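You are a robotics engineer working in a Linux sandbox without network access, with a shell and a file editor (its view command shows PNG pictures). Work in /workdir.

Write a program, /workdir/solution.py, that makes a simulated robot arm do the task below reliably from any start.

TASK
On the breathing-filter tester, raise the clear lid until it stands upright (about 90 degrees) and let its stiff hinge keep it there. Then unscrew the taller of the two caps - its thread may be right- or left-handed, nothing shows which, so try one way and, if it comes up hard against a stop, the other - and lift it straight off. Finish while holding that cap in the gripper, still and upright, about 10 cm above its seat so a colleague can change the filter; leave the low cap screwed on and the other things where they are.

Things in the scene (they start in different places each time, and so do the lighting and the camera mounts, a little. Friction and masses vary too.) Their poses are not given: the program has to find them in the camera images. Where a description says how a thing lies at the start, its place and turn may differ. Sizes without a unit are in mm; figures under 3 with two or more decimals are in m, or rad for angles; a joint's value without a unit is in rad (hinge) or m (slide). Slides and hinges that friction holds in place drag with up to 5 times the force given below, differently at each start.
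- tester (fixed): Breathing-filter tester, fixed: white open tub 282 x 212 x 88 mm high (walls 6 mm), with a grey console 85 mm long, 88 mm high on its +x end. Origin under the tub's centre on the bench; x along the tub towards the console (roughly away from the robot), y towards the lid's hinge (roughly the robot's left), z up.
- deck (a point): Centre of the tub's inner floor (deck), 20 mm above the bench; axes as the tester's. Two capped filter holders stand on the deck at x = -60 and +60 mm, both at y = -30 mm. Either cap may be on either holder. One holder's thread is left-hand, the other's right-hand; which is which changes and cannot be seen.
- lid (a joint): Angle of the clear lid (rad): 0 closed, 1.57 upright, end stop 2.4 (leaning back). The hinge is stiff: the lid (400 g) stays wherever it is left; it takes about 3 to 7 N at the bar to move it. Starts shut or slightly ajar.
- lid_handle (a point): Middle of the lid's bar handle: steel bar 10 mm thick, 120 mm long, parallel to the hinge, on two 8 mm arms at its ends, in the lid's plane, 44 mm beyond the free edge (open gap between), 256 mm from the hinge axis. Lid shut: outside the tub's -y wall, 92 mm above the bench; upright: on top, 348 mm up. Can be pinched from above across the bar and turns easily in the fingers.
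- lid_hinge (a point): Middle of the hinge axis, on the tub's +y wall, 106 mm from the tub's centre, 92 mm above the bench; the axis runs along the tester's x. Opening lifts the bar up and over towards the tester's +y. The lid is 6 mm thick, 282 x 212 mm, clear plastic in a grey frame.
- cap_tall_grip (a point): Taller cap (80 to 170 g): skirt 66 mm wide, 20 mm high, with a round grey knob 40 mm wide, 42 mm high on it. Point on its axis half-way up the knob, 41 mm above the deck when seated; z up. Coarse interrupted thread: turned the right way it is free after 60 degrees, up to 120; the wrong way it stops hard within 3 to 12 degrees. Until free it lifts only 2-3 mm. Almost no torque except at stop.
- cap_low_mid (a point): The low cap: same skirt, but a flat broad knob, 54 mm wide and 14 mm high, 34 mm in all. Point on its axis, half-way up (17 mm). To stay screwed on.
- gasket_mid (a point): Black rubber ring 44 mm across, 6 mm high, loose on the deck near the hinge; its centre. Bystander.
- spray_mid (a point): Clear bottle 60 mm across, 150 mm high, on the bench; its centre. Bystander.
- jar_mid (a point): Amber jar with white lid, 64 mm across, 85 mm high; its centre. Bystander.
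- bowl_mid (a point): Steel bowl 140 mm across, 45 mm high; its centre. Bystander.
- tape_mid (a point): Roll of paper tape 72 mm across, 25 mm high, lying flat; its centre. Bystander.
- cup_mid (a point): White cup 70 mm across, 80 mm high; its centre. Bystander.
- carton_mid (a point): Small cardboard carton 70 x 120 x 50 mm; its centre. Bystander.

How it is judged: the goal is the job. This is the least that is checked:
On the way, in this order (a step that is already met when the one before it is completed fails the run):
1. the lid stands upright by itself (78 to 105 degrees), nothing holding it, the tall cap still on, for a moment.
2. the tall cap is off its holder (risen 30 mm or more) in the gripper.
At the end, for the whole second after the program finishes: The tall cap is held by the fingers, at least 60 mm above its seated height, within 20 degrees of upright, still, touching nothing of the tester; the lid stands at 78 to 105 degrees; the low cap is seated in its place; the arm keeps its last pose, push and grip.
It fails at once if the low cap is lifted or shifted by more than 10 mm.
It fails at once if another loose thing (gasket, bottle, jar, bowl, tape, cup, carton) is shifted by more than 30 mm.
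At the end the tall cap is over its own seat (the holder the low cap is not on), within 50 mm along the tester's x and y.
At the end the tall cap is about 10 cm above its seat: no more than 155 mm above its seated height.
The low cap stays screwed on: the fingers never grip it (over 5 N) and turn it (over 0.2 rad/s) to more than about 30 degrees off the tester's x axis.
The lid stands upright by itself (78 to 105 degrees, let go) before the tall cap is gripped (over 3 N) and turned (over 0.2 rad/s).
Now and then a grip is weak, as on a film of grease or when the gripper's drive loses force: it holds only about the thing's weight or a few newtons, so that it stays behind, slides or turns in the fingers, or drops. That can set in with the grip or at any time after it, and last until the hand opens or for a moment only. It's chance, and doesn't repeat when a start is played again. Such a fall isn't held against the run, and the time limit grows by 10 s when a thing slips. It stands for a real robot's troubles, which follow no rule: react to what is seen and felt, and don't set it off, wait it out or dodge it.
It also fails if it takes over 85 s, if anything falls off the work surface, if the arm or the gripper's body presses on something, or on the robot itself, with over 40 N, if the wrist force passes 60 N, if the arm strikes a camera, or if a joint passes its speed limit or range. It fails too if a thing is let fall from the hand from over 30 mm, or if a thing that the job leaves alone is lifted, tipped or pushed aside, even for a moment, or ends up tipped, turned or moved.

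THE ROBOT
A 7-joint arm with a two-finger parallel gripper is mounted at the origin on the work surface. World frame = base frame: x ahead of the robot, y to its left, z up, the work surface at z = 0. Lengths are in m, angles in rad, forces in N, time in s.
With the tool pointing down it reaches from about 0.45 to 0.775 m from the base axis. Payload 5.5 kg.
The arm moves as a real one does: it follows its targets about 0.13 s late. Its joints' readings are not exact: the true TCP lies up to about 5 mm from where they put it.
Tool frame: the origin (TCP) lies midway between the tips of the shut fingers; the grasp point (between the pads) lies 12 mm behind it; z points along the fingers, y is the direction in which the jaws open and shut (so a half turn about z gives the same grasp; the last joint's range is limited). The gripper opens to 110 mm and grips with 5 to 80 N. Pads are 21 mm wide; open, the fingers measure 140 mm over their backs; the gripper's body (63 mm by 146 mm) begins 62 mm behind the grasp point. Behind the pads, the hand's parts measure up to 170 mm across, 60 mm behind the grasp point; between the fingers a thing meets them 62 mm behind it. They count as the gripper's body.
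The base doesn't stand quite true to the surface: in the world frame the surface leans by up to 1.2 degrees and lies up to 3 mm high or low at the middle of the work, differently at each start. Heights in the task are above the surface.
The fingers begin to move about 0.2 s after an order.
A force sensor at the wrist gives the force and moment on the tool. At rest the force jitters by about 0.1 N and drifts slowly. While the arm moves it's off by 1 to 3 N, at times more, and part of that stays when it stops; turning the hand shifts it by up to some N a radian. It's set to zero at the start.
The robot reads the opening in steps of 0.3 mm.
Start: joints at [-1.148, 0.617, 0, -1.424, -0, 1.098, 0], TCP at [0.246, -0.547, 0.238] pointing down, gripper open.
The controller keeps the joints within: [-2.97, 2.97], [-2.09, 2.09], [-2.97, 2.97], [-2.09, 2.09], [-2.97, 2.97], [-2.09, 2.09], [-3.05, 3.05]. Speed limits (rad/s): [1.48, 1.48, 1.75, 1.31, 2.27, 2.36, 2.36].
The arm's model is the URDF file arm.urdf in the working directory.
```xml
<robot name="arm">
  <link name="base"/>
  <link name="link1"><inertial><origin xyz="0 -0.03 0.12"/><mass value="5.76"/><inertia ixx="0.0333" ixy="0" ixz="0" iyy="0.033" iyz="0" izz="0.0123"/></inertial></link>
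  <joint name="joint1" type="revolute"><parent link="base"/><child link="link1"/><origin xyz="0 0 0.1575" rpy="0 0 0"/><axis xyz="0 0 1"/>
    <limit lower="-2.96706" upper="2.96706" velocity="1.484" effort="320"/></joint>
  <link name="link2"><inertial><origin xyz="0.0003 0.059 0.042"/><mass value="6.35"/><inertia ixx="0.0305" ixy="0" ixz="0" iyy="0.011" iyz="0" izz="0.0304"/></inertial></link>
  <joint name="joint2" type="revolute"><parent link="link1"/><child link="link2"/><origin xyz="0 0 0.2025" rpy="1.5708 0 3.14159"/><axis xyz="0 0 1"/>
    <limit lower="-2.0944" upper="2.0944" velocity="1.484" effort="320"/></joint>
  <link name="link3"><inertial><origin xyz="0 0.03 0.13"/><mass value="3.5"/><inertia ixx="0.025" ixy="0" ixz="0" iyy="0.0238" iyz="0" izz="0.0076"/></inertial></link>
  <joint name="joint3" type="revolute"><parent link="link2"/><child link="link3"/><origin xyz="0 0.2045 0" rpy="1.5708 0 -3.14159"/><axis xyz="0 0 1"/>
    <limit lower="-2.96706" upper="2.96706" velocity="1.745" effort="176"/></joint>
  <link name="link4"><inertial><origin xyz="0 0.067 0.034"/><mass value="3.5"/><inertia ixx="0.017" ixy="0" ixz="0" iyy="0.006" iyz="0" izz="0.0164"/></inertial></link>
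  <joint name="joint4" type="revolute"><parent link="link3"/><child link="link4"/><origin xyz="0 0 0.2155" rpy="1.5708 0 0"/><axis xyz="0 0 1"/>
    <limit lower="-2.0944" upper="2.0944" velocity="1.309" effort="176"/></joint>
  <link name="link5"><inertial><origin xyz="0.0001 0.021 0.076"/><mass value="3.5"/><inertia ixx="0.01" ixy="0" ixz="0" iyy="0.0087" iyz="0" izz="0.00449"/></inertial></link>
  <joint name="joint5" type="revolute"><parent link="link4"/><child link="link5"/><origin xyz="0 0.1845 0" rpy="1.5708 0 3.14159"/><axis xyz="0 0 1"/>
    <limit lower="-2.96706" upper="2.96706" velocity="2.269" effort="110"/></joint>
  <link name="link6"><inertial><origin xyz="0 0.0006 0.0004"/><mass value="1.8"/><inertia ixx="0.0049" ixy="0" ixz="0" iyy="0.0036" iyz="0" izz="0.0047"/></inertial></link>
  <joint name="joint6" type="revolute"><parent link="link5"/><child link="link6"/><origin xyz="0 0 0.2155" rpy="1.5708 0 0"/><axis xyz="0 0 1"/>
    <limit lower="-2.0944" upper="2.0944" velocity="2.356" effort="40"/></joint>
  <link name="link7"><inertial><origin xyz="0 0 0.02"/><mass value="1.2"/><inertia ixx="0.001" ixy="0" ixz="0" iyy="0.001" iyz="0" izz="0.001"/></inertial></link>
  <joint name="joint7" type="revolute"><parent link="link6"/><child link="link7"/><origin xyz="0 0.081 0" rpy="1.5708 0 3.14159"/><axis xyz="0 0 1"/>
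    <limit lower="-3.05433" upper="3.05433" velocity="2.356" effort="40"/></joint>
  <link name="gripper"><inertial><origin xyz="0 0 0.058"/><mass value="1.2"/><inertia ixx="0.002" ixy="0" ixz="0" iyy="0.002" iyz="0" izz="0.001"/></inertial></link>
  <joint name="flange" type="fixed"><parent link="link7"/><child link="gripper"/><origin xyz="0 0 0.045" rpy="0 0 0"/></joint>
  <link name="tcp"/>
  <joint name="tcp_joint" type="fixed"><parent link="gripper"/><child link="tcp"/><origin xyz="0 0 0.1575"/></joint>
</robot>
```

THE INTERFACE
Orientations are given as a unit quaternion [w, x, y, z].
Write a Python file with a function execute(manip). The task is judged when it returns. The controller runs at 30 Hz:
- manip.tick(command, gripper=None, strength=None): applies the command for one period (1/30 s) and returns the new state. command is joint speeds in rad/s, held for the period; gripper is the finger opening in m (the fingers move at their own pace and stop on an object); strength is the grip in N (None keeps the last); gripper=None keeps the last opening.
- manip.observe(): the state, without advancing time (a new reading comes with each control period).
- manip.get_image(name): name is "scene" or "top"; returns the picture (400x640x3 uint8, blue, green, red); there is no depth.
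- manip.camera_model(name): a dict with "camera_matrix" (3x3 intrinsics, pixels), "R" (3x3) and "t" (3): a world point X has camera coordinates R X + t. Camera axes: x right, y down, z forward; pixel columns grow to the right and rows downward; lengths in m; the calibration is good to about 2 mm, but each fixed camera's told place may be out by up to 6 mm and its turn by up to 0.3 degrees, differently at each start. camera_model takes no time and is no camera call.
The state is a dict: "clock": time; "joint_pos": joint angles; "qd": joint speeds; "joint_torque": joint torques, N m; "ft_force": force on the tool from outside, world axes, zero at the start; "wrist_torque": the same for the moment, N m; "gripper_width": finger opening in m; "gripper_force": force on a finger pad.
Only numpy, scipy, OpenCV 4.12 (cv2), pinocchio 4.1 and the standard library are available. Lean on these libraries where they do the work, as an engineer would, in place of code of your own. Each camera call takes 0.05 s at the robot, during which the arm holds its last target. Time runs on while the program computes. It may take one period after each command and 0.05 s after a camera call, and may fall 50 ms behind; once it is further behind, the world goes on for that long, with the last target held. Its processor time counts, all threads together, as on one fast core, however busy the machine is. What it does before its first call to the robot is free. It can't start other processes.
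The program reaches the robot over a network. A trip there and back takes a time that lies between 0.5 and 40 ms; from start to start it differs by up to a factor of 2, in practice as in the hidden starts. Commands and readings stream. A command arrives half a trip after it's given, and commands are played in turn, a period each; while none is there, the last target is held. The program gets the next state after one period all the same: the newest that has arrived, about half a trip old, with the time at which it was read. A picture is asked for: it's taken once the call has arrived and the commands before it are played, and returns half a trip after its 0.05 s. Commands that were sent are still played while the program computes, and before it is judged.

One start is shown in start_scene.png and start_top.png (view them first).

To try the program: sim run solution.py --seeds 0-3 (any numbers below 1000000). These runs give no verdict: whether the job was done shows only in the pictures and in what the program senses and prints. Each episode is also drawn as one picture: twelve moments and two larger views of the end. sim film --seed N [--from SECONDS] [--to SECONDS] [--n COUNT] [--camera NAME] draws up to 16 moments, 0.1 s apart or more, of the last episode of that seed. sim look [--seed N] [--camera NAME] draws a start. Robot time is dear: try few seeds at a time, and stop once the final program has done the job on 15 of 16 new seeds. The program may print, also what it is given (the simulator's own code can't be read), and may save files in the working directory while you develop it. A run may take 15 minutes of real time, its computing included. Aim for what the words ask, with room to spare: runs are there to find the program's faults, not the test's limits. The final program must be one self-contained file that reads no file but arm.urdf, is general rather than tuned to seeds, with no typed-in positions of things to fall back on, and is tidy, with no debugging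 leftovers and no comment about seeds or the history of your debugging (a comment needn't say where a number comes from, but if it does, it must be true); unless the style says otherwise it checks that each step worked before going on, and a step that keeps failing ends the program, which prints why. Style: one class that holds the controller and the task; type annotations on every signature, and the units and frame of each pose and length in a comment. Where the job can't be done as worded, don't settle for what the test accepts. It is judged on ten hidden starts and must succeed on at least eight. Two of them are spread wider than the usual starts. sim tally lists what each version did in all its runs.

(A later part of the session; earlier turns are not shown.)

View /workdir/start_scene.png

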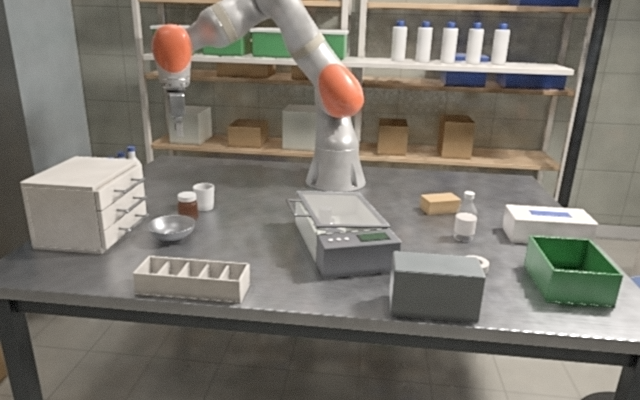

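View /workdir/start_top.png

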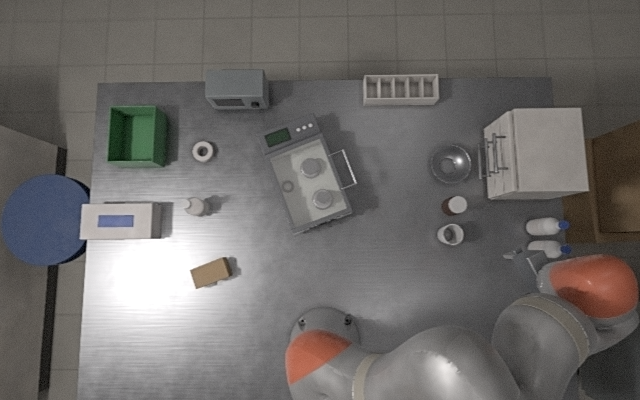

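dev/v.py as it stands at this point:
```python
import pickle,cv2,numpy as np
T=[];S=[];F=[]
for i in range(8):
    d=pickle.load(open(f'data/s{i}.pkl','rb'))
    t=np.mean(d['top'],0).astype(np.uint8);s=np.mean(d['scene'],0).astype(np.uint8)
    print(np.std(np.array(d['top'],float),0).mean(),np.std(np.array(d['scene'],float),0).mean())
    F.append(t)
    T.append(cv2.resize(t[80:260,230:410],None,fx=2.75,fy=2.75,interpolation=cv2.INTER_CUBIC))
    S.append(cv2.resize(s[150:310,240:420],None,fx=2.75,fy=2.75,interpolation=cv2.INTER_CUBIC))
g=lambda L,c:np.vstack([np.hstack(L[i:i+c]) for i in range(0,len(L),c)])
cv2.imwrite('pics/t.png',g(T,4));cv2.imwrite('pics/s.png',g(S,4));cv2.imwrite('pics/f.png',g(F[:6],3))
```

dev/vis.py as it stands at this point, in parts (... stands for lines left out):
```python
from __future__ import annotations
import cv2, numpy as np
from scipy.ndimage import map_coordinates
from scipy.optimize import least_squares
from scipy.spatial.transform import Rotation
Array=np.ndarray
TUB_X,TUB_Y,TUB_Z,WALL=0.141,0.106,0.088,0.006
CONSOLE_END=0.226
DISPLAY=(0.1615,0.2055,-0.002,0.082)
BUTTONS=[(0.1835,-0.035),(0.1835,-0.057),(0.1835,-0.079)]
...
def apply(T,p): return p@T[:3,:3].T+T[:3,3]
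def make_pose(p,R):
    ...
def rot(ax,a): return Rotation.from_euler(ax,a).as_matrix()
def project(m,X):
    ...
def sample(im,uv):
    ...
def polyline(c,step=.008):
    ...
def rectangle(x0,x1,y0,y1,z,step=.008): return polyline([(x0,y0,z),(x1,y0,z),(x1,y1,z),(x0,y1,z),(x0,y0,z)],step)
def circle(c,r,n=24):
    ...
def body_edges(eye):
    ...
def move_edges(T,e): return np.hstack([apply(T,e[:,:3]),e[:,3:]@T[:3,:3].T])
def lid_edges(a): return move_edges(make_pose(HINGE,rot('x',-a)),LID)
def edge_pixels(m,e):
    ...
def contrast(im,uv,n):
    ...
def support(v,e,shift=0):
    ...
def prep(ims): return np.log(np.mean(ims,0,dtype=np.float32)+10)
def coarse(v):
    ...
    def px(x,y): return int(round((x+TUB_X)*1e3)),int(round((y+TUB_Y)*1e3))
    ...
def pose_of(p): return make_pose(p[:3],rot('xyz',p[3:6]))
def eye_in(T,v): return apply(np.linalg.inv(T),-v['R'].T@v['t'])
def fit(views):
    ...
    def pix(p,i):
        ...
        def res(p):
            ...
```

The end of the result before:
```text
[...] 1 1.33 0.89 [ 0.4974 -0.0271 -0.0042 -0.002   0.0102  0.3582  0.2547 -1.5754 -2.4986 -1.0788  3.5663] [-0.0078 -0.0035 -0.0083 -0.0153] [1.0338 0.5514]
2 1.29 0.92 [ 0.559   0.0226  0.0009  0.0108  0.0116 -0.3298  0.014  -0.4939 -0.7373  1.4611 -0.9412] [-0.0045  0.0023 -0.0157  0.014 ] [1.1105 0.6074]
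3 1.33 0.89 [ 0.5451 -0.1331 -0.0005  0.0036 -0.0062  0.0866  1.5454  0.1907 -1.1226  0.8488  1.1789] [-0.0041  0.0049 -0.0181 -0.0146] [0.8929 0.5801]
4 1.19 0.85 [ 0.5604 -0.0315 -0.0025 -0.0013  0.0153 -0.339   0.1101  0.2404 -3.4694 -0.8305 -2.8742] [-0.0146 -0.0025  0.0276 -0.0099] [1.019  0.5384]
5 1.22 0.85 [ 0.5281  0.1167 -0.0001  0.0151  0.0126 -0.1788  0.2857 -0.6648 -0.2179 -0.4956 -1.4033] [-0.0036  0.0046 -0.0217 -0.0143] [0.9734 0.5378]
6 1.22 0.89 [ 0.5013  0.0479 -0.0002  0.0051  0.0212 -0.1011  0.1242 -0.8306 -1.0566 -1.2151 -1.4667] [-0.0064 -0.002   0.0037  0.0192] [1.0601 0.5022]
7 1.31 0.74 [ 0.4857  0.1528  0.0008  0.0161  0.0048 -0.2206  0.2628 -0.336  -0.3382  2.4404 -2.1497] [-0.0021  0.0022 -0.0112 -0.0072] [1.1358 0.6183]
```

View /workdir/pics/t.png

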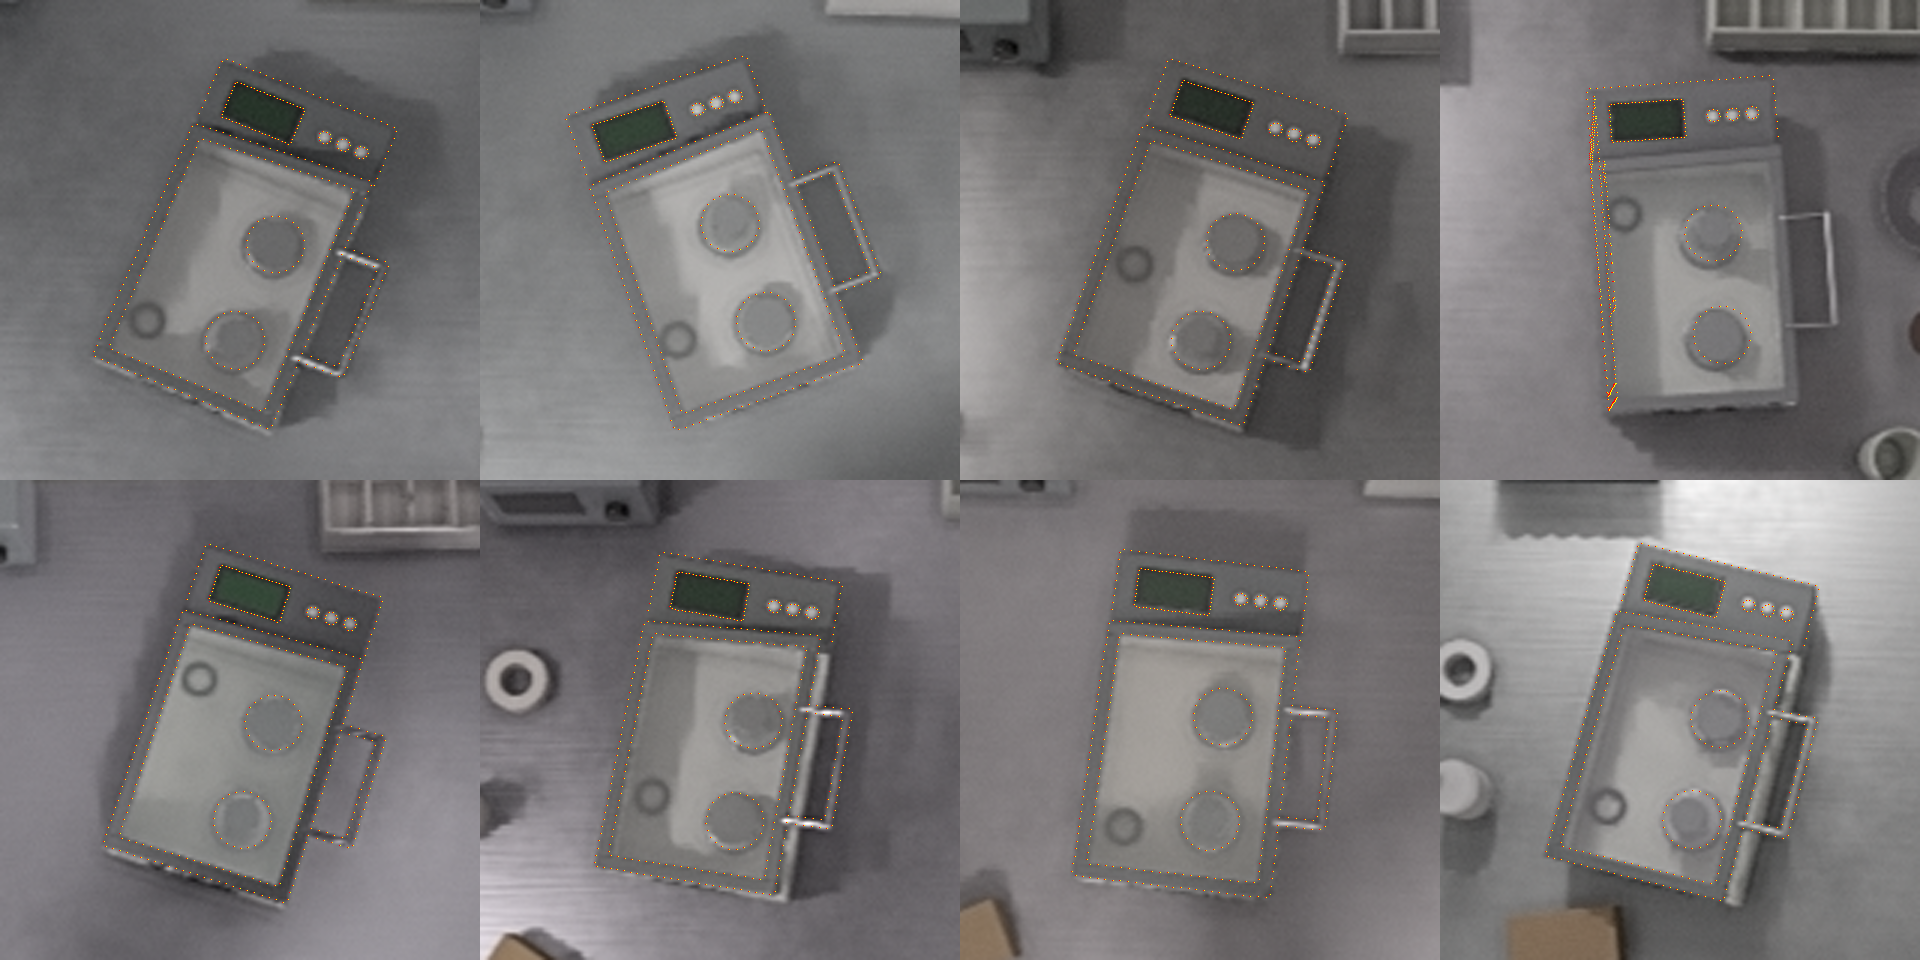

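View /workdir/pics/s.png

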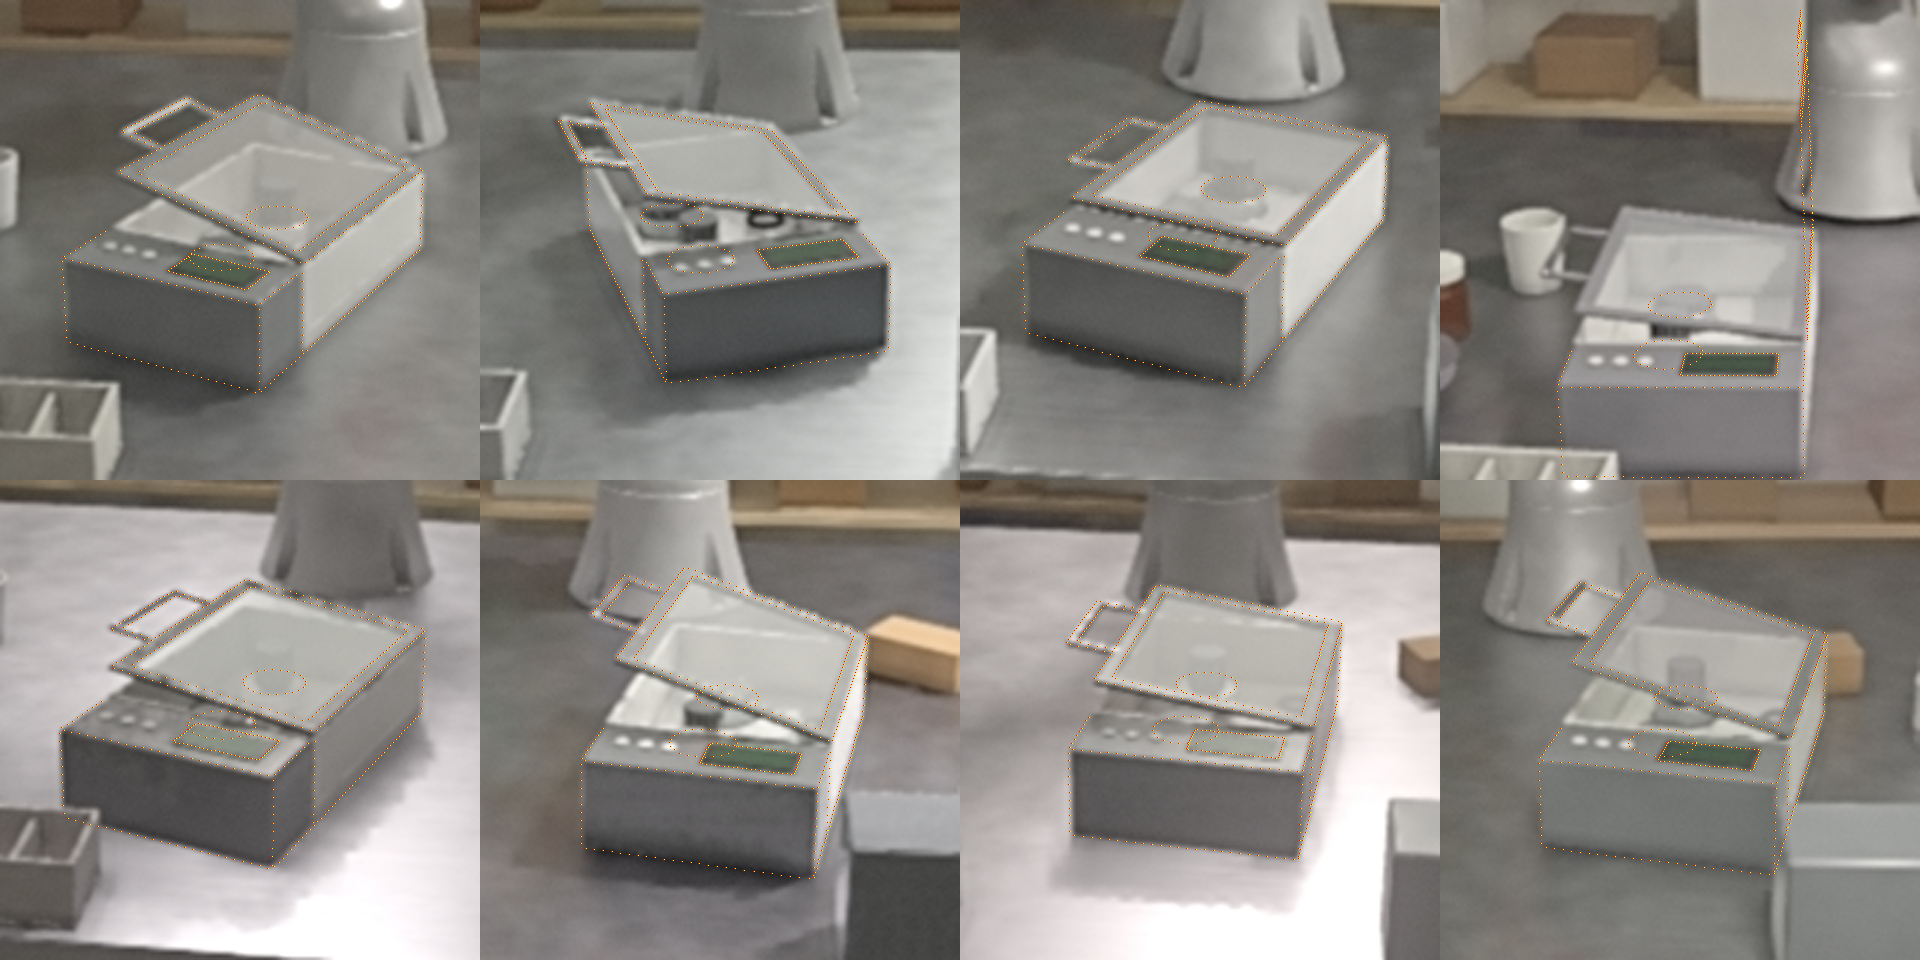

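```bash
cd /workdir; cat > solution.py <<'E'
"""Open the breathing-filter tester's lid, unscrew the taller cap and hold it above its seat.

Units are m, rad, N, N m and s; pixels (px) are marked.  A pose is a 4x4 transform.  Frames:
  world   the robot's base: x ahead, y left, z up
  tester  on the bench under the tub's centre: x to the console, y to the hinge, z up
  lid     at the middle of the hinge, with the tester's axes when the lid is shut
  tool    at the TCP: z along the fingers, y across the jaws
An edge model is an (n, 6) array of points (m) and unit tangents on an object's outlines.
"""
from __future__ import annotations

from typing import Any, Callable

import cv2
import numpy as np
import pinocchio as pin
from scipy.optimize import least_squares

Array = np.ndarray
View = dict  # a camera model with "image" (log intensity) and "shift" (mount error, px)

# Tester: lengths in m, tester frame.
TUB_X, TUB_Y, TUB_Z, WALL = 0.141, 0.106, 0.088, 0.006  # half length, half width, height, wall
CONSOLE_END = 0.226                                     # x of the console's far face
DISPLAY = (0.1615, 0.2055, -0.002, 0.082)               # x from, x to, y from, y to
BUTTONS = ((0.1835, -0.035), (0.1835, -0.057), (0.1835, -0.079))
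BUTTON_RADIUS = 0.007
HINGE = np.array([0.0, 0.106, 0.092])
SEATS = np.array([[-0.06, -0.03, 0.02], [0.06, -0.03, 0.02]])  # holders' centres on the deck

# Lid: lengths in m, lid frame; angles in rad from shut.
LID_LENGTH, LID_FRAME = 0.212, 0.014
BAR_ARM, BAR_HALF, BAR_WIDTH = 0.256, 0.060, 0.010
UPRIGHT, UPRIGHT_TOLERANCE = np.radians(91.0), np.radians(7.0)
AJAR_LIMIT, LID_STOP = 0.9, 2.4

# Caps: lengths in m, heights above the cap's underside.
SKIRT_WIDTH, SKIRT_TOP = 0.066, 0.020
TALL_WIDTH, TALL_TOP = 0.040, 0.062
LOW_WIDTH, LOW_TOP = 0.054, 0.034

# Robot.
PERIOD = 1.0 / 30.0                                                       # s
JOINT_RANGE = np.array([2.97, 2.09, 2.97, 2.09, 2.97, 2.09, 3.05]) - 0.02  # rad, either way
JOINT_SPEED = 0.7 * np.array([1.48, 1.48, 1.75, 1.31, 2.27, 2.36, 2.36])  # rad/s
TOOL_DOWN = np.diag([-1.0, 1.0, -1.0])  # tool axes pointing down with the jaws along y
UP = np.array([0.0, 0.0, 1.0])
COMPLIANCE = 0.0003                     # m/s of giving way per N
FORCE_LIMIT = 48.0                      # N at the wrist

# Handling: openings and distances in m, grips in N.
BAR_OPENING, BAR_DEPTH, BAR_GRIP = 0.040, 0.016, 60.0  # depth: TCP below the bar's axis
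CAP_OPENING, CAP_DEPTH, CAP_GRIP = 0.070, 0.028, 30.0  # depth: TCP below the knob's top
SOFT_GRIP = 8.0
TRAVEL_Z = 0.24                                        # TCP height clear of the bystanders, world
LIFT_HEIGHT = 0.100                                    # cap above its seat at the end
STOP_TORQUE = 0.2                                      # N m, thread at its stop
ATTEMPTS = 4


def make_pose(position: Array, rotation: Array) -> Array:
    """Pose from a position (m) and a rotation matrix given in the same frame."""
    return pin.SE3(np.array(rotation, float), np.array(position, float)).homogeneous


def turn_z(angle: float) -> Array:
    """Rotation by an angle (rad) about z."""
    return pin.rpy.rpyToMatrix(0.0, 0.0, float(angle))


def transform(pose: Array, points: Array) -> Array:
    """Points (m) of the pose's own frame, expressed in its parent frame."""
    return points @ pose[:3, :3].T + pose[:3, 3]


def transform_edges(pose: Array, edges: Array) -> Array:
    """Edge model of the pose's own frame, expressed in its parent frame."""
    return np.hstack([transform(pose, edges[:, :3]), edges[:, 3:] @ pose[:3, :3].T])


def ramp(duration: float) -> Array:
    """Smooth progress up to 1, one value per control period of the duration (s)."""
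    count = max(int(np.ceil(duration / PERIOD)), 1)
    return 0.5 - 0.5 * np.cos(np.pi * np.arange(1, count + 1) / count)


def polyline(corners: list, step: float = 0.008) -> Array:
    """Edge model through the corners (m, any frame), with a point about every step (m)."""
    parts = []
    for start, end in zip(np.array(corners[:-1]), np.array(corners[1:])):
        length = np.linalg.norm(end - start)
        count = max(int(length / step), 1)
        points = start + (np.arange(count)[:, None] + 0.5) / count * (end - start)
        parts.append(np.hstack([points, np.tile((end - start) / length, (count, 1))]))
    return np.vstack(parts)


def rectangle(x0: float, x1: float, y0: float, y1: float, z: float, step: float = 0.008) -> Array:
    """Edge model of a level rectangle (m, any frame)."""
    return polyline([(x0, y0, z), (x1, y0, z), (x1, y1, z), (x0, y1, z), (x0, y0, z)], step)


def circle(centre: Array, radius: float, count: int = 32) -> Array:
    """Edge model of a level circle (m, any frame)."""
    angles = np.linspace(0.0, 2 * np.pi, count, endpoint=False)
    spokes = np.column_stack([np.cos(angles), np.sin(angles), np.zeros(count)])
    return np.hstack([centre + radius * spokes, np.cross(UP, spokes)])


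def body_edges(eye: Array) -> Array:
    """Edge model of the tester's fixed parts as seen from the eye (both m, tester frame)."""
    near, far = TUB_X + 0.01, CONSOLE_END
    parts = [rectangle(*DISPLAY, TUB_Z + 0.001, 0.004),
             polyline([(near, -TUB_Y, TUB_Z), (far, -TUB_Y, TUB_Z),
                       (far, TUB_Y, TUB_Z), (near, TUB_Y, TUB_Z)])]
    if eye[2] > np.hypot(eye[0], eye[1]):
        parts += [circle(np.array([x, y, TUB_Z + 0.003]), BUTTON_RADIUS, 10) for x, y in BUTTONS]
        parts += [circle(seat + SKIRT_TOP / 2 * UP, SKIRT_WIDTH / 2) for seat in SEATS]
    else:
        parts.append(polyline([(far, -TUB_Y, TUB_Z), (far, -TUB_Y, 0.0),
                               (far, TUB_Y, 0.0), (far, TUB_Y, TUB_Z)]))
        if abs(eye[1]) > 2 * TUB_Y:
            side = np.sign(eye[1]) * TUB_Y
            parts.append(polyline([(far, side, 0.0), (-TUB_X, side, 0.0), (-TUB_X, side, TUB_Z)]))
            parts.append(polyline([(TUB_X, side, 0.0), (TUB_X, side, TUB_Z)]))
    return np.vstack(parts)


def lid_edges() -> Array:
    """Edge model of the lid's frame and handle (m, lid frame)."""
    parts = [rectangle(inset - TUB_X, TUB_X - inset, inset - LID_LENGTH, -inset, 0.002)
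             for inset in (0.0, LID_FRAME)]
    for side in (-0.0045, 0.0045):
        x, root, bar = BAR_HALF + side, -LID_LENGTH - 0.005, -BAR_ARM - side
        parts.append(polyline([(-x, root, 0.0), (-x, bar, 0.0), (x, bar, 0.0), (x, root, 0.0)]))
    return np.vstack(parts)


def lid_pose(angle: float) -> Array:
    """Pose of the lid (m, tester frame) when it is open by the angle (rad)."""
    return make_pose(HINGE, pin.rpy.rpyToMatrix(-float(angle), 0.0, 0.0))


def knob_edges(base: Array, width: float, top: float, eye: Array) -> Array:
    """Edge model of the part of a cap's knob that the eye sees over the tub's rim.

    The base is the middle of the cap's underside; everything is in m, tester frame.
    """
    parts = [circle(base + top * UP, width / 2)]
    if eye[2] < np.hypot(eye[0], eye[1]):
        across = np.cross(UP, eye - base)
        across *= width / 2 / np.linalg.norm(across)
        parts += [polyline([flank + SKIRT_TOP * UP, flank + top * UP], 0.003)
                  for flank in (base - across, base + across)]
    edges = np.vstack(parts)
    points = edges[:, :3]
    at_rim = points + (eye - points) * (TUB_Z - points[:, 2:]) / (eye[2] - points[:, 2:])
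    return edges[np.all(np.abs(at_rim[:, :2]) < [TUB_X - 3 * WALL, TUB_Y - 2 * WALL], axis=1)]


def eye_in(frame: Array, view: View) -> Array:
    """The camera's position (m) in a frame whose pose in the world is given."""
    return transform(np.linalg.inv(frame), -view["R"].T @ view["t"])


def project(view: View, points: Array) -> Array:
    """Image positions (px) of points (m, world)."""
    rays = (points @ view["R"].T + view["t"]) @ view["camera_matrix"].T
    return rays[..., :2] / rays[..., 2:] + view["shift"]


def project_edges(view: View, edges: Array) -> tuple[Array, Array]:
    """Image positions (px) and unit normals of an edge model (m, world)."""
    pixels = project(view, edges[:, :3])
    along = project(view, edges[:, :3] + 1e-3 * edges[:, 3:]) - pixels
    along /= np.linalg.norm(along, axis=1, keepdims=True) + 1e-12
    return pixels, along[:, ::-1] * [1.0, -1.0]


def sample(view: View, pixels: Array) -> Array:
    """Interpolated image colours at positions (px)."""
    grid = pixels.reshape(-1, pixels.shape[-2], 2).astype(np.float32)
    colours = cv2.remap(view["image"], grid, None, cv2.INTER_CUBIC, borderMode=cv2.BORDER_REPLICATE)
    return colours.reshape(*pixels.shape[:-1], -1)


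def edge_strength(view: View, pixels: Array, normals: Array) -> Array:
    """Contrast along the normals at positions (px), squashed into 0..1."""
    step = sample(view, pixels + 0.7 * normals) - sample(view, pixels - 0.7 * normals)
    contrast = np.linalg.norm(step, axis=-1)
    return contrast / (contrast + 0.15)


def support(view: View, edges: Array) -> float:
    """How well the image bears out an edge model (m, world), 0..1."""
    return float(edge_strength(view, *project_edges(view, edges)).mean())


def tester_template(cell: float) -> Array:
    """Log-intensity sketch of the shut tester from above, at one pixel per cell (m)."""
    def at(x: float, y: float) -> tuple[int, int]:
        """Canvas position (1 mm per px) of a point (m, tester frame)."""
        return round(1000 * (x + TUB_X)), round(1000 * (y + TUB_Y))

    canvas = np.full((*at(CONSOLE_END, TUB_Y)[::-1], 3), 110, np.float32)
    window_x, window_y = TUB_X - LID_FRAME, TUB_Y - LID_FRAME
    cv2.rectangle(canvas, at(-window_x, -window_y), at(window_x, window_y), (160,) * 3, -1)
    cv2.rectangle(canvas, at(*DISPLAY[0::2]), at(*DISPLAY[1::2]), (55, 72, 55), -1)
    for x, y, _ in SEATS:
        cv2.circle(canvas, at(x, y), round(500 * SKIRT_WIDTH), (125,) * 3, -1)
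    for x, y in BUTTONS:
        cv2.circle(canvas, at(x, y), round(1000 * BUTTON_RADIUS), (200,) * 3, -1)
    scale = 0.001 / cell
    return np.log(cv2.resize(canvas, None, fx=scale, fy=scale, interpolation=cv2.INTER_AREA))


def match_tester(top: View) -> tuple[float, float, float, float]:
    """Best template match: score (-1..1), and the tester's x, y (m) and yaw (rad) in the world."""
    cell = 0.004  # m
    template = tester_template(cell)
    console = round((2 * TUB_X + LID_FRAME) / cell)  # first template column of the console
    ticks = np.arange(-0.5, 0.5, cell)               # m, about the middle of the arm's reach
    xs, ys = np.meshgrid(ticks, ticks)
    plane = np.dstack([xs, ys, np.full_like(xs, TUB_Z)])
    matches = []
    for yaw in np.radians(np.arange(-60, 61, 3)):
        frame = make_pose(np.array([0.6, 0.0, 0.0]), turn_z(yaw))
        plan = sample(top, project(top, transform(frame, plane)))
        scores = sum(cv2.matchTemplate(plan[:, first:], template[:, first:], cv2.TM_CCOEFF_NORMED)
                     for first in (0, console))
        _, score, _, (column, row) = cv2.minMaxLoc(scores / 2)
        origin = np.array([ticks[column] + TUB_X - cell / 2, ticks[row] + TUB_Y - cell / 2, 0.0])
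        matches.append((score, *transform(frame, origin)[:2], yaw))
    return max(matches)


def fit_edges(views: list[View], outline: Callable[[Array, int], tuple[Array, Array]],
              guess: Array, spread: Array, reaches: tuple[float, ...]) -> Array:
    """Parameters that lay outline(parameters, view index) on the images' edges.

    The spread is each parameter's prior about zero; each reach (px) is one round of search.
    """
    for reach in reaches:
        offsets = np.linspace(-reach, reach, 25)
        found = []
        for index, view in enumerate(views):
            pixels, normals = outline(guess, index)
            strength = edge_strength(view, pixels + offsets[:, None, None] * normals, normals)
            best = strength.argmax(axis=0)
            weights = strength.max(axis=0) * ((best > 0) & (best < len(offsets) - 1))
            found.append((pixels + offsets[best, None] * normals, normals, weights))

        def residuals(values: Array) -> Array:
            """Saturating misfit across each edge, followed by the priors."""
            misfit = [weights * np.arctan(np.sum((outline(values, i)[0] - seen) * normals, 1) / 0.7)
                      for i, (seen, normals, weights) in enumerate(found)]
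            return np.concatenate([*misfit, values / spread])

        guess = least_squares(residuals, guess, x_scale="jac", max_nfev=8).x
    return guess


class FilterTesterTask:
    """The arm's controller and the task.  A step that keeps failing raises RuntimeError."""

    def __init__(self, manip: Any) -> None:
        self.model = pin.buildModelFromUrdf("arm.urdf")
        self.data = self.model.createData()
        self.tcp_frame = self.model.getFrameId("tcp")
        self.lid_model = lid_edges()
        self.manip = manip
        self.state = manip.observe()
        self.views: list[View] = [dict(manip.camera_model(name), name=name, shift=np.zeros(2))
                                  for name in ("top", "scene")]
        self.joints = np.array(self.state["joint_pos"])  # commanded, rad
        start = self.forward(self.joints)
        self.position = start[:3, 3].copy()              # commanded TCP, m, world
        self.rotation = start[:3, :3].copy()             # commanded tool axes, world
        self.start_bearing = self.joints[0]              # rad about world z
        self.force_zero = np.zeros(3)                    # N, world
        self.torque_zero = np.zeros(3)                   # N m, world
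        self.tester = np.eye(4)                          # pose as the cameras see it, m, world
        self.touch_offset = np.zeros(3)                  # felt minus seen position, m, world

    # ---------------------------------------------------------------- controller

    def forward(self, joints: Array) -> Array:
        """Tool pose (m, world) at the joint angles (rad)."""
        pin.framesForwardKinematics(self.model, self.data, joints)
        return self.data.oMf[self.tcp_frame].homogeneous

    def inverse(self) -> Array:
        """Joint angles (rad) for the commanded tool pose; at a joint limit the tool leans."""
        weights = np.array([1.0, 1.0, 1.0, 0.03, 0.03, 0.1])
        posture = 0.001 * np.diag([1.0, 1.0, 100.0, 1.0, 1.0, 1.0, 1.0])  # keeps the elbow up
        joints = self.joints.copy()
        for _ in range(3):
            pose = self.forward(joints)
            error = np.r_[self.position - pose[:3, 3], pin.log3(self.rotation @ pose[:3, :3].T)]
            jacobian = pin.computeFrameJacobian(self.model, self.data, joints, self.tcp_frame,
                                                pin.LOCAL_WORLD_ALIGNED)
            joints += lsq_linear(np.vstack([weights[:, None] * jacobian, posture]),
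                                 np.r_[weights * error, np.zeros(7)], method="bvls",
                                 bounds=(-JOINT_RANGE - joints, JOINT_RANGE - joints)).x
        return joints

    def step(self, opening: float | None = None, grip: float | None = None) -> None:
        """One period towards the commanded pose, optionally with an opening (m) and grip (N)."""
        speeds = (self.inverse() - self.joints) / PERIOD
        speeds /= max(1.0, np.max(np.abs(speeds) / JOINT_SPEED))
        self.joints = self.joints + speeds * PERIOD
        self.state = self.manip.tick(speeds, gripper=opening, strength=grip)

    def hold(self, duration: float) -> None:
        """Keep the commanded pose for the duration (s)."""
        for _ in ramp(duration):
            self.step()

    def tare(self) -> None:
        """Let the arm settle and take the wrist sensor's reading as its zero."""
        self.hold(0.25)
        readings = []
        for _ in range(5):
            self.step()
            readings.append([self.state["ft_force"], self.state["wrist_torque"]])
        self.force_zero, self.torque_zero = np.mean(readings, axis=0)

    def force(self) -> Array:
        """Force on the tool since the last tare (N, world)."""
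        return self.state["ft_force"] - self.force_zero

    def give_way(self, *axes: Array) -> Array:
        """One period's shift (m, world) that eases the contact force along the unit axes."""
        directions = np.array(axes)
        load = directions @ self.force()
        load -= np.clip(load, -0.7, 0.7)
        return COMPLIANCE * PERIOD * load @ directions

    def move(self, position: Array, rotation: Array | None = None, speed: float = 0.25,
             guard: float = 20.0) -> bool:
        """Move the TCP straight to a position (m, world) at a mean speed (m/s).

        If the force changes by more than the guard (N), back away and return False.
        """
        start, start_rotation = self.position.copy(), self.rotation.copy()
        start_force = self.force()
        turn = np.zeros(3) if rotation is None else pin.log3(rotation @ start_rotation.T)
        distance = np.linalg.norm(position - start)
        for share in ramp(max(distance / speed, np.linalg.norm(turn) / 0.95, 0.4)):
            self.position = start + share * (position - start)
            self.rotation = pin.exp3(share * turn) @ start_rotation
            self.step()
            if np.linalg.norm(self.force() - start_force) > guard:
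                touched = self.forward(self.state["joint_pos"])[:3, 3]
                self.position = touched + 0.004 * (start - position) / max(distance, 0.004)
                self.hold(0.4)
                return False
        return True

    def travel(self, position: Array, rotation: Array | None = None) -> None:
        """Move the TCP through free space to a position (m, world)."""
        if not self.move(position, rotation):
            raise RuntimeError("the hand met something where the way should have been free")

    def rise(self, height: float) -> None:
        """Go straight up until the TCP is at least at the height (m, world)."""
        if self.position[2] < height:
            self.travel(np.r_[self.position[:2], height])

    def release(self, opening: float) -> None:
        """Open the fingers to the opening (m) and wait for them."""
        for _ in ramp(2.0):
            self.step(opening, 20.0)
            if self.state["gripper_width"] > opening - 0.003:
                return
        raise RuntimeError("the fingers do not open")

    def holds(self, width: float) -> bool:
        """Whether the fingers stand on something of about this width (m)."""
        return abs(self.state["gripper_width"] - width) < 0.005

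    def pinch(self, width: float, grip: float) -> bool:
        """Close softly on a thing of the width (m), centre the jaws on it, then grip (N)."""
        self.tare()
        jaws = self.rotation[:, 1]
        widths = []
        for _ in ramp(4.0):
            self.position = self.position + 4.0 * self.give_way(jaws)
            self.step(0.0, SOFT_GRIP)
            widths.append(self.state["gripper_width"])
            if len(widths) > 15 and np.ptp(widths[-5:]) < 0.0004 and abs(self.force() @ jaws) < 2.0:
                break
        if not self.holds(width):
            return False
        for _ in ramp(0.5):
            self.position = self.position + self.give_way(jaws)
            self.step(0.0, grip)
        return self.holds(width)

    # ---------------------------------------------------------------- perception

    def look(self) -> None:
        """Renew both views, averaging a few pictures against noise."""
        for view in self.views:
            pictures = [self.manip.get_image(view["name"]) for _ in range(3)]
            view["image"] = np.log(np.mean(pictures, axis=0, dtype=np.float32) + 10.0)

    def locate_tester(self) -> float:
        """Find the tester's pose and the cameras' mount errors; return the lid's angle (rad)."""
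        for _ in range(ATTEMPTS):
            self.look()
            score, x, y, yaw = match_tester(self.views[0])
            if score > 0.5:
                break
        else:
            raise RuntimeError("the tester was not found in the top view")
        self.tester = make_pose(np.array([x, y, 0.0]), turn_z(yaw))
        bodies = [body_edges(eye_in(self.tester, view)) for view in self.views]

        # Position (m) and roll, pitch, yaw (rad) in the world, lid angle (rad), view shifts (px).
        values = np.array([x, y, 0.0, 0.0, 0.0, yaw, 0.0, 0.0, 0.0, 0.0, 0.0])
        spread = np.array([1e3, 1e3, 0.0007, 0.005, 0.005, 1e3, 1e3, 0.45, 0.45, 0.6, 0.6])

        def adopt(values: Array) -> None:
            """Take the tester's pose and the view shifts from the parameters."""
            self.tester = make_pose(values[:3], pin.rpy.rpyToMatrix(values[3:6]))
            self.views[0]["shift"], self.views[1]["shift"] = values[7:9], values[9:11]

        def body(values: Array, index: int) -> tuple[Array, Array]:
            """Outline (px) of the fixed parts in one view."""
            adopt(values)
            return project_edges(self.views[index], transform_edges(self.tester, bodies[index]))

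        def body_and_lid(values: Array, index: int) -> tuple[Array, Array]:
            """Outline (px) of the whole tester in one view."""
            adopt(values)
            edges = np.vstack([bodies[index], transform_edges(lid_pose(values[6]), self.lid_model)])
            return project_edges(self.views[index], transform_edges(self.tester, edges))

        values = fit_edges(self.views[:1], body, values, spread, (3.0, 2.0))
        shifts = np.mgrid[-7:8, -7:8].reshape(2, -1).T  # px
        pixels, normals = body(values, 1)
        strength = edge_strength(self.views[1], pixels + shifts[:, None], normals)
        values[9:11] += shifts[strength.mean(axis=1).argmax()]
        values = fit_edges(self.views, body, values, spread, (2.0, 1.5))
        adopt(values)
        values[6] = self.lid_angle(AJAR_LIMIT)
        values = fit_edges(self.views, body_and_lid, values, spread, (2.0, 1.5, 1.2))
        adopt(values)
        return float(values[6])

    def lid_angle(self, limit: float = LID_STOP) -> float:
        """The lid angle (rad), up to the limit, that both views bear out best."""
        angles = np.arange(0.0, limit, 0.01)
        scores = []
        for angle in angles:
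            edges = transform_edges(self.tester @ lid_pose(angle), self.lid_model)
            scores.append(sum(support(view, edges) for view in self.views))
        return float(angles[np.argmax(scores)])

    def tall_seat(self) -> int:
        """Index of the seat on which the views show the tall cap."""
        scores = [0.0, 0.0]
        for seat in (0, 1):
            for view in self.views:
                eye = eye_in(self.tester, view)
                edges = np.vstack([knob_edges(SEATS[seat], TALL_WIDTH, TALL_TOP, eye),
                                   knob_edges(SEATS[1 - seat], LOW_WIDTH, LOW_TOP, eye)])
                scores[seat] += support(view, transform_edges(self.tester, edges))
        print("seat scores", scores)
        return int(np.argmax(scores))

    # ---------------------------------------------------------------- task

    def reach_point(self, point: Array) -> Array:
        """Where the arm must aim (m, world) for a point of the tester (m, tester frame)."""
        return transform(self.tester, point) + self.touch_offset

    def tool_axes(self, yaw: float = 0.0) -> Array:
        """Tool axes (world) pointing at the deck, the jaws a yaw (rad) off the tester's y."""
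        return self.tester[:3, :3] @ turn_z(yaw) @ TOOL_DOWN

    def step_aside_and_look(self) -> None:
        """Swing the raised hand out of the cameras' way, to the handle's side, and look."""
        self.rise(TRAVEL_Z)
        bearing = np.arctan2(self.tester[1, 3], self.tester[0, 3]) - 0.8
        aside = turn_z(bearing) @ np.array([0.5, 0.0, max(self.position[2], 0.3)])  # m, world
        self.travel(aside, self.tool_axes())
        self.hold(0.2)
        self.look()

    def grasp_bar(self, angle: float) -> bool:
        """Come down on the bar of the lid standing at the angle (rad) and pinch it."""
        bar = self.reach_point(transform(lid_pose(angle), np.array([0.0, -BAR_ARM, 0.0])))
        above = bar + 0.03 * UP  # m, world
        self.step(BAR_OPENING, 20.0)
        self.rise(max(TRAVEL_Z, above[2]))
        self.travel(np.r_[above[:2], max(TRAVEL_Z, above[2])], self.tool_axes())
        self.travel(above)
        return (self.move(bar - BAR_DEPTH * UP, speed=0.03, guard=6.0)
                and self.pinch(BAR_WIDTH, BAR_GRIP))

    def swing_lid(self, start: float) -> None:
        """Carry the bar round the hinge from the start angle (rad) until upright or lost."""
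        def spoke(angle: float) -> Array:
            """Unit vector (world) from the hinge to the bar."""
            return -(self.tester @ lid_pose(angle))[:3, 1]

        centre = self.position - BAR_ARM * spoke(start)  # of the TCP's arc, m, world
        for share in np.r_[ramp(0.6 + abs(UPRIGHT - start) / 0.35), np.ones(8)]:
            outward = spoke(start + share * (UPRIGHT - start))
            centre += self.give_way(outward, self.tester[:3, 0])
            self.position = centre + BAR_ARM * outward
            self.step()
            if not self.holds(BAR_WIDTH) or np.linalg.norm(self.state["ft_force"]) > FORCE_LIMIT:
                print("The bar slipped or the lid jammed.")
                break
        self.position = self.forward(self.state["joint_pos"])[:3, 3]

    def open_lid(self, angle: float) -> None:
        """Raise the lid from the angle (rad), let go, and see that it stands upright."""
        for _ in range(ATTEMPTS):
            if self.grasp_bar(angle):
                self.swing_lid(angle)
            else:
                print("The fingers missed the bar.")
            self.release(BAR_OPENING)
            self.rise(self.position[2] + 0.06)
            self.step_aside_and_look()
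            angle = self.lid_angle()
            print(f"The lid stands at {np.degrees(angle):.0f} degrees.")
            if abs(angle - UPRIGHT) < UPRIGHT_TOLERANCE:
                return
        raise RuntimeError("the lid could not be left upright")

    def grasp_cap(self, base: Array) -> bool:
        """Grip the tall knob of a cap whose underside is at the base (m, tester frame).

        Two pinches at right angles put the tool's axis on the cap's.
        """
        top = self.reach_point(base + TALL_TOP * UP)  # m, world
        self.step(CAP_OPENING, 20.0)
        self.travel(np.r_[top[:2], min(self.position[2], TRAVEL_Z)], self.tool_axes(-np.pi / 2))
        self.travel(top + 0.015 * UP)
        if not (self.move(top - CAP_DEPTH * UP, speed=0.03, guard=6.0)
                and self.pinch(TALL_WIDTH, SOFT_GRIP)):
            return False
        self.release(CAP_OPENING)
        self.travel(self.position, self.tool_axes())
        return self.pinch(TALL_WIDTH, CAP_GRIP)

    def hand_yaw(self, rotation: Array) -> float:
        """Angle (rad) of the jaws off the tester's y, for the tool axes (world)."""
        jaws = self.tester[:3, :3].T @ rotation[:, 1]
        return float(np.arctan2(-jaws[0], jaws[1]))

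    def turn_cap(self, goal: float) -> bool:
        """Turn the hand to the goal yaw (rad); at a stop, ease off and return False."""
        start = yaw = self.hand_yaw(self.rotation)
        way = np.sign(goal - start)
        rate = 0.0  # rad/s
        while way * (goal - yaw) > 0.0:
            cruise = 0.25 if abs(yaw) < 0.3 else 0.8
            rate = min(rate + 2.0 * PERIOD, cruise, 0.1 + 4.0 * abs(goal - yaw))
            yaw += way * rate * PERIOD
            self.rotation = self.tool_axes(yaw)
            self.position = self.position + self.give_way(*self.tester[:3, :2].T)
            self.step()
            if -way * (self.state["wrist_torque"] - self.torque_zero)[2] > STOP_TORQUE:
                reached = self.hand_yaw(self.forward(self.state["joint_pos"])[:3, :3])
                self.rotation = self.tool_axes(reached - 0.02 * way)
                self.hold(0.3)
                return False
        return True

    def pull_cap(self) -> bool:
        """Pull up gently; if the thread still holds, go back down and return False."""
        self.tare()
        start = self.position.copy()
        axis = self.tester[:3, 2]
        while (self.position - start) @ axis < 0.010:
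            self.position = (self.position + 0.008 * PERIOD * axis
                             + self.give_way(*self.tester[:3, :2].T))
            self.step()
            if self.force() @ axis < -6.0:
                self.position = start
                self.hold(0.3)
                return False
        return True

    def unscrew(self) -> bool:
        for way in (1.0, -1.0):
            for angle in np.radians([90.0, 125.0]):
                if not self.turn_cap(way * angle):
                    break
                if self.pull_cap():
                    return True
        return False

    def run(self) -> None:
        self.open_lid(self.locate_tester())
        seat = self.tall_seat()
        if self.grasp_cap(SEATS[seat]):
            start = self.position.copy()
            if self.unscrew():
                self.move(start + LIFT_HEIGHT * self.tester[:3, 2], speed=0.06)
                self.hold(0.5)


def execute(manip: Any) -> None:
    """Entry point: do the task, or print why it had to stop."""
    cv2.setNumThreads(1)
    try:
        FilterTesterTask(manip).run()
    except RuntimeError as reason:
        print(f"Stopped: {reason}.")
E
sed -i 's/import least_squares$/import least_squares, lsq_linear/' solution.py
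cat > dev/hook.py <<'E'

import pickle as _pk
np.set_printoptions(precision=4,suppress=True,linewidth=200)
_L={'rows':[],'looks':[],'ev':[]}
def _wrap(name):
    f=getattr(FilterTesterTask,name)
    def g(self,*a,**k):
        t0=self.state['clock'];p0=self.position.copy();n=len(_L['rows'])
        r=f(self,*a,**k)
        rows=np.array(_L['rows'][n:]).reshape(-1,30)
        pk=np.linalg.norm(rows[:,7:10],axis=1).max() if len(rows) else 0
        _L['ev'].append((name,t0,self.state['clock']))
        print(f"{t0:5.1f}-{self.state['clock']:5.1f} {name}{tuple(np.round(x,3).tolist() for x in a)} -> {r} at",np.round(1e3*transform(np.linalg.inv(self.tester),self.position),1),f"w {self.state['gripper_width']*1e3:.1f} g {self.state['gripper_force']:.1f} pk {pk:.1f}")
        return r
    setattr(FilterTesterTask,name,g)
for _n in 'locate_tester pinch swing_lid tall_seat turn_cap pull_cap find_cap lift_cap set_down run'.split():
    if hasattr(FilterTesterTask,_n): _wrap(_n)
_s=FilterTesterTask.step
def _step(self,*a,**k):
    _s(self,*a,**k);s=self.state;T=self.forward(s['joint_pos'])
    _L['rows'].append(np.r_[s['clock'],self.position,T[:3,3],s['ft_force'],s['wrist_torque'],s['gripper_width'],s['gripper_force'],self.hand_yaw(T[:3,:3]),s['joint_pos'],self.joints])
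FilterTesterTask.step=_step
_l=FilterTesterTask.look
def _look(self,*a,**k):
    _l(self,*a,**k);_L['looks'].append([v['image'].astype(np.float16) for v in self.views]);_L['task']=self
FilterTesterTask.look=_look
_e=execute
def execute(manip):
    try: _e(manip)
    finally:
        t=_L['task'];t.look();_L.pop('task')
        _L['tester']=t.tester;_L['views']=[{k:v for k,v in w.items() if k!='image'} for w in t.views];_L['rot']=t.rotation
        name='data/run_%d.pkl'%int(abs(t.views[0]['t'][0])*1e7);_pk.dump(_L,open(name,'wb'))
        print(name,t.tester[:3,3],pin.rpy.matrixToRpy(t.tester[:3,:3]),[v['shift'] for v in t.views])
E
cat > dev/run.sh <<'E'
#!/bin/bash
cd /workdir; cat solution.py dev/hook.py $2 > dev/logged.py; sim run dev/logged.py --seeds $1 | tee dev/last.txt
python3 - <<'P'
import re,os
for s,b in re.findall(r'seed (\d+):(.*?)(?=\nseed |\Z)',open('/workdir/dev/last.txt').read(),re.S):
    m=re.search(r'data/run_\d+.pkl',b)
    if m: os.replace(m[0],f'data/r{s}.pkl')
P
E
chmod +x dev/run.sh
cat > dev/off.py <<'E'
import sys,pickle,time;sys.path.insert(0,'.')
from solution import *
np.set_printoptions(precision=4,suppress=True,linewidth=200);cv2.setNumThreads(1)
class M:
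    def __init__(s,d): s.d=d;s.i=0
    def observe(s): return s.d['s']
    def camera_model(s,n): return s.d[n+'_m']
    def get_image(s,n): s.i+=1;return s.d[n][s.i%4]
for i in range(8):
    t=FilterTesterTask(M(pickle.load(open(f'data/s{i}.pkl','rb'))));t0=time.process_time();a=t.locate_tester()
    print(i,round(time.process_time()-t0,2),round(a,3),t.tester[:3,3],pin.rpy.matrixToRpy(t.tester[:3,:3]),[v['shift'] for v in t.views],t.lid_angle());t.tall_seat()
print(t.rotation);t0=time.process_time();t.position+=.005;t.inverse();print(time.process_time()-t0)
E
python3 dev/off.py
```

```text
0 1.89 0.261 [ 0.49   -0.0605  0.0007] [ 0.0017  0.0016 -0.387 ] [array([-0.0123, -0.5141]), array([-0.0278, -1.5563])] 0.26
seat scores [0.6127140522003174, 0.5474028885364532]
1 1.67 0.213 [ 0.5073 -0.0242 -0.0017] [-0.0016  0.0137  0.355 ] [array([-0.9693,  0.6404]), array([-1.4079,  2.5315])] 0.19
seat scores [0.4470631033182144, 0.9043720662593842]
2 1.74 -0.019 [0.5617 0.0236 0.0003] [ 0.0054 -0.0012 -0.3252] [array([ 0.1834, -0.3257]), array([ 0.1082, -0.6255])] 0.0
seat scores [0.6482145637273788, 0.5178572237491608]
3 1.55 0.1 [ 0.5467 -0.1291 -0.0001] [-0.0019 -0.0002  0.0644] [array([ 0.3166, -0.0955]), array([0.4252, 0.4576])] 0.1
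seat scores [0.41677604615688324, 0.679857075214386]
4 1.23 0.13 [ 0.5702 -0.033   0.0002] [ 0.0019  0.0009 -0.3376] [array([-0.1078, -0.5403]), array([-0.2985, -1.6461])] 0.13
seat scores [0.5933659374713898, 0.4932734817266464]
5 1.27 0.266 [0.53   0.1165 0.    ] [ 0.0063 -0.     -0.1788] [array([-0.4862, -0.0614]), array([-0.8837, -0.507 ])] 0.27
seat scores [0.43155232071876526, 0.9682162404060364]
6 1.76 0.105 [0.5063 0.0473 0.0001] [-0.0006  0.0054 -0.1026] [array([-0.8068, -0.08  ]), array([-1.2607, -0.3225])] 0.1
seat scores [0.6192898154258728, 0.5543418228626251]
7 1.75 0.262 [0.4858 0.1551 0.0008] [ 0.0106  0.0017 -0.2208] [array([ 0.5311, -0.3342]), array([ 1.3737, -1.9497])] 0.27
seat scores [0.9044410884380341, 0.5903989970684052]
[[-0.4103  0.912   0.0006]
 [ 0.912   0.4103 -0.0014]
 [-0.0016 -0.     -1.    ]]
0.002321098999999549
```

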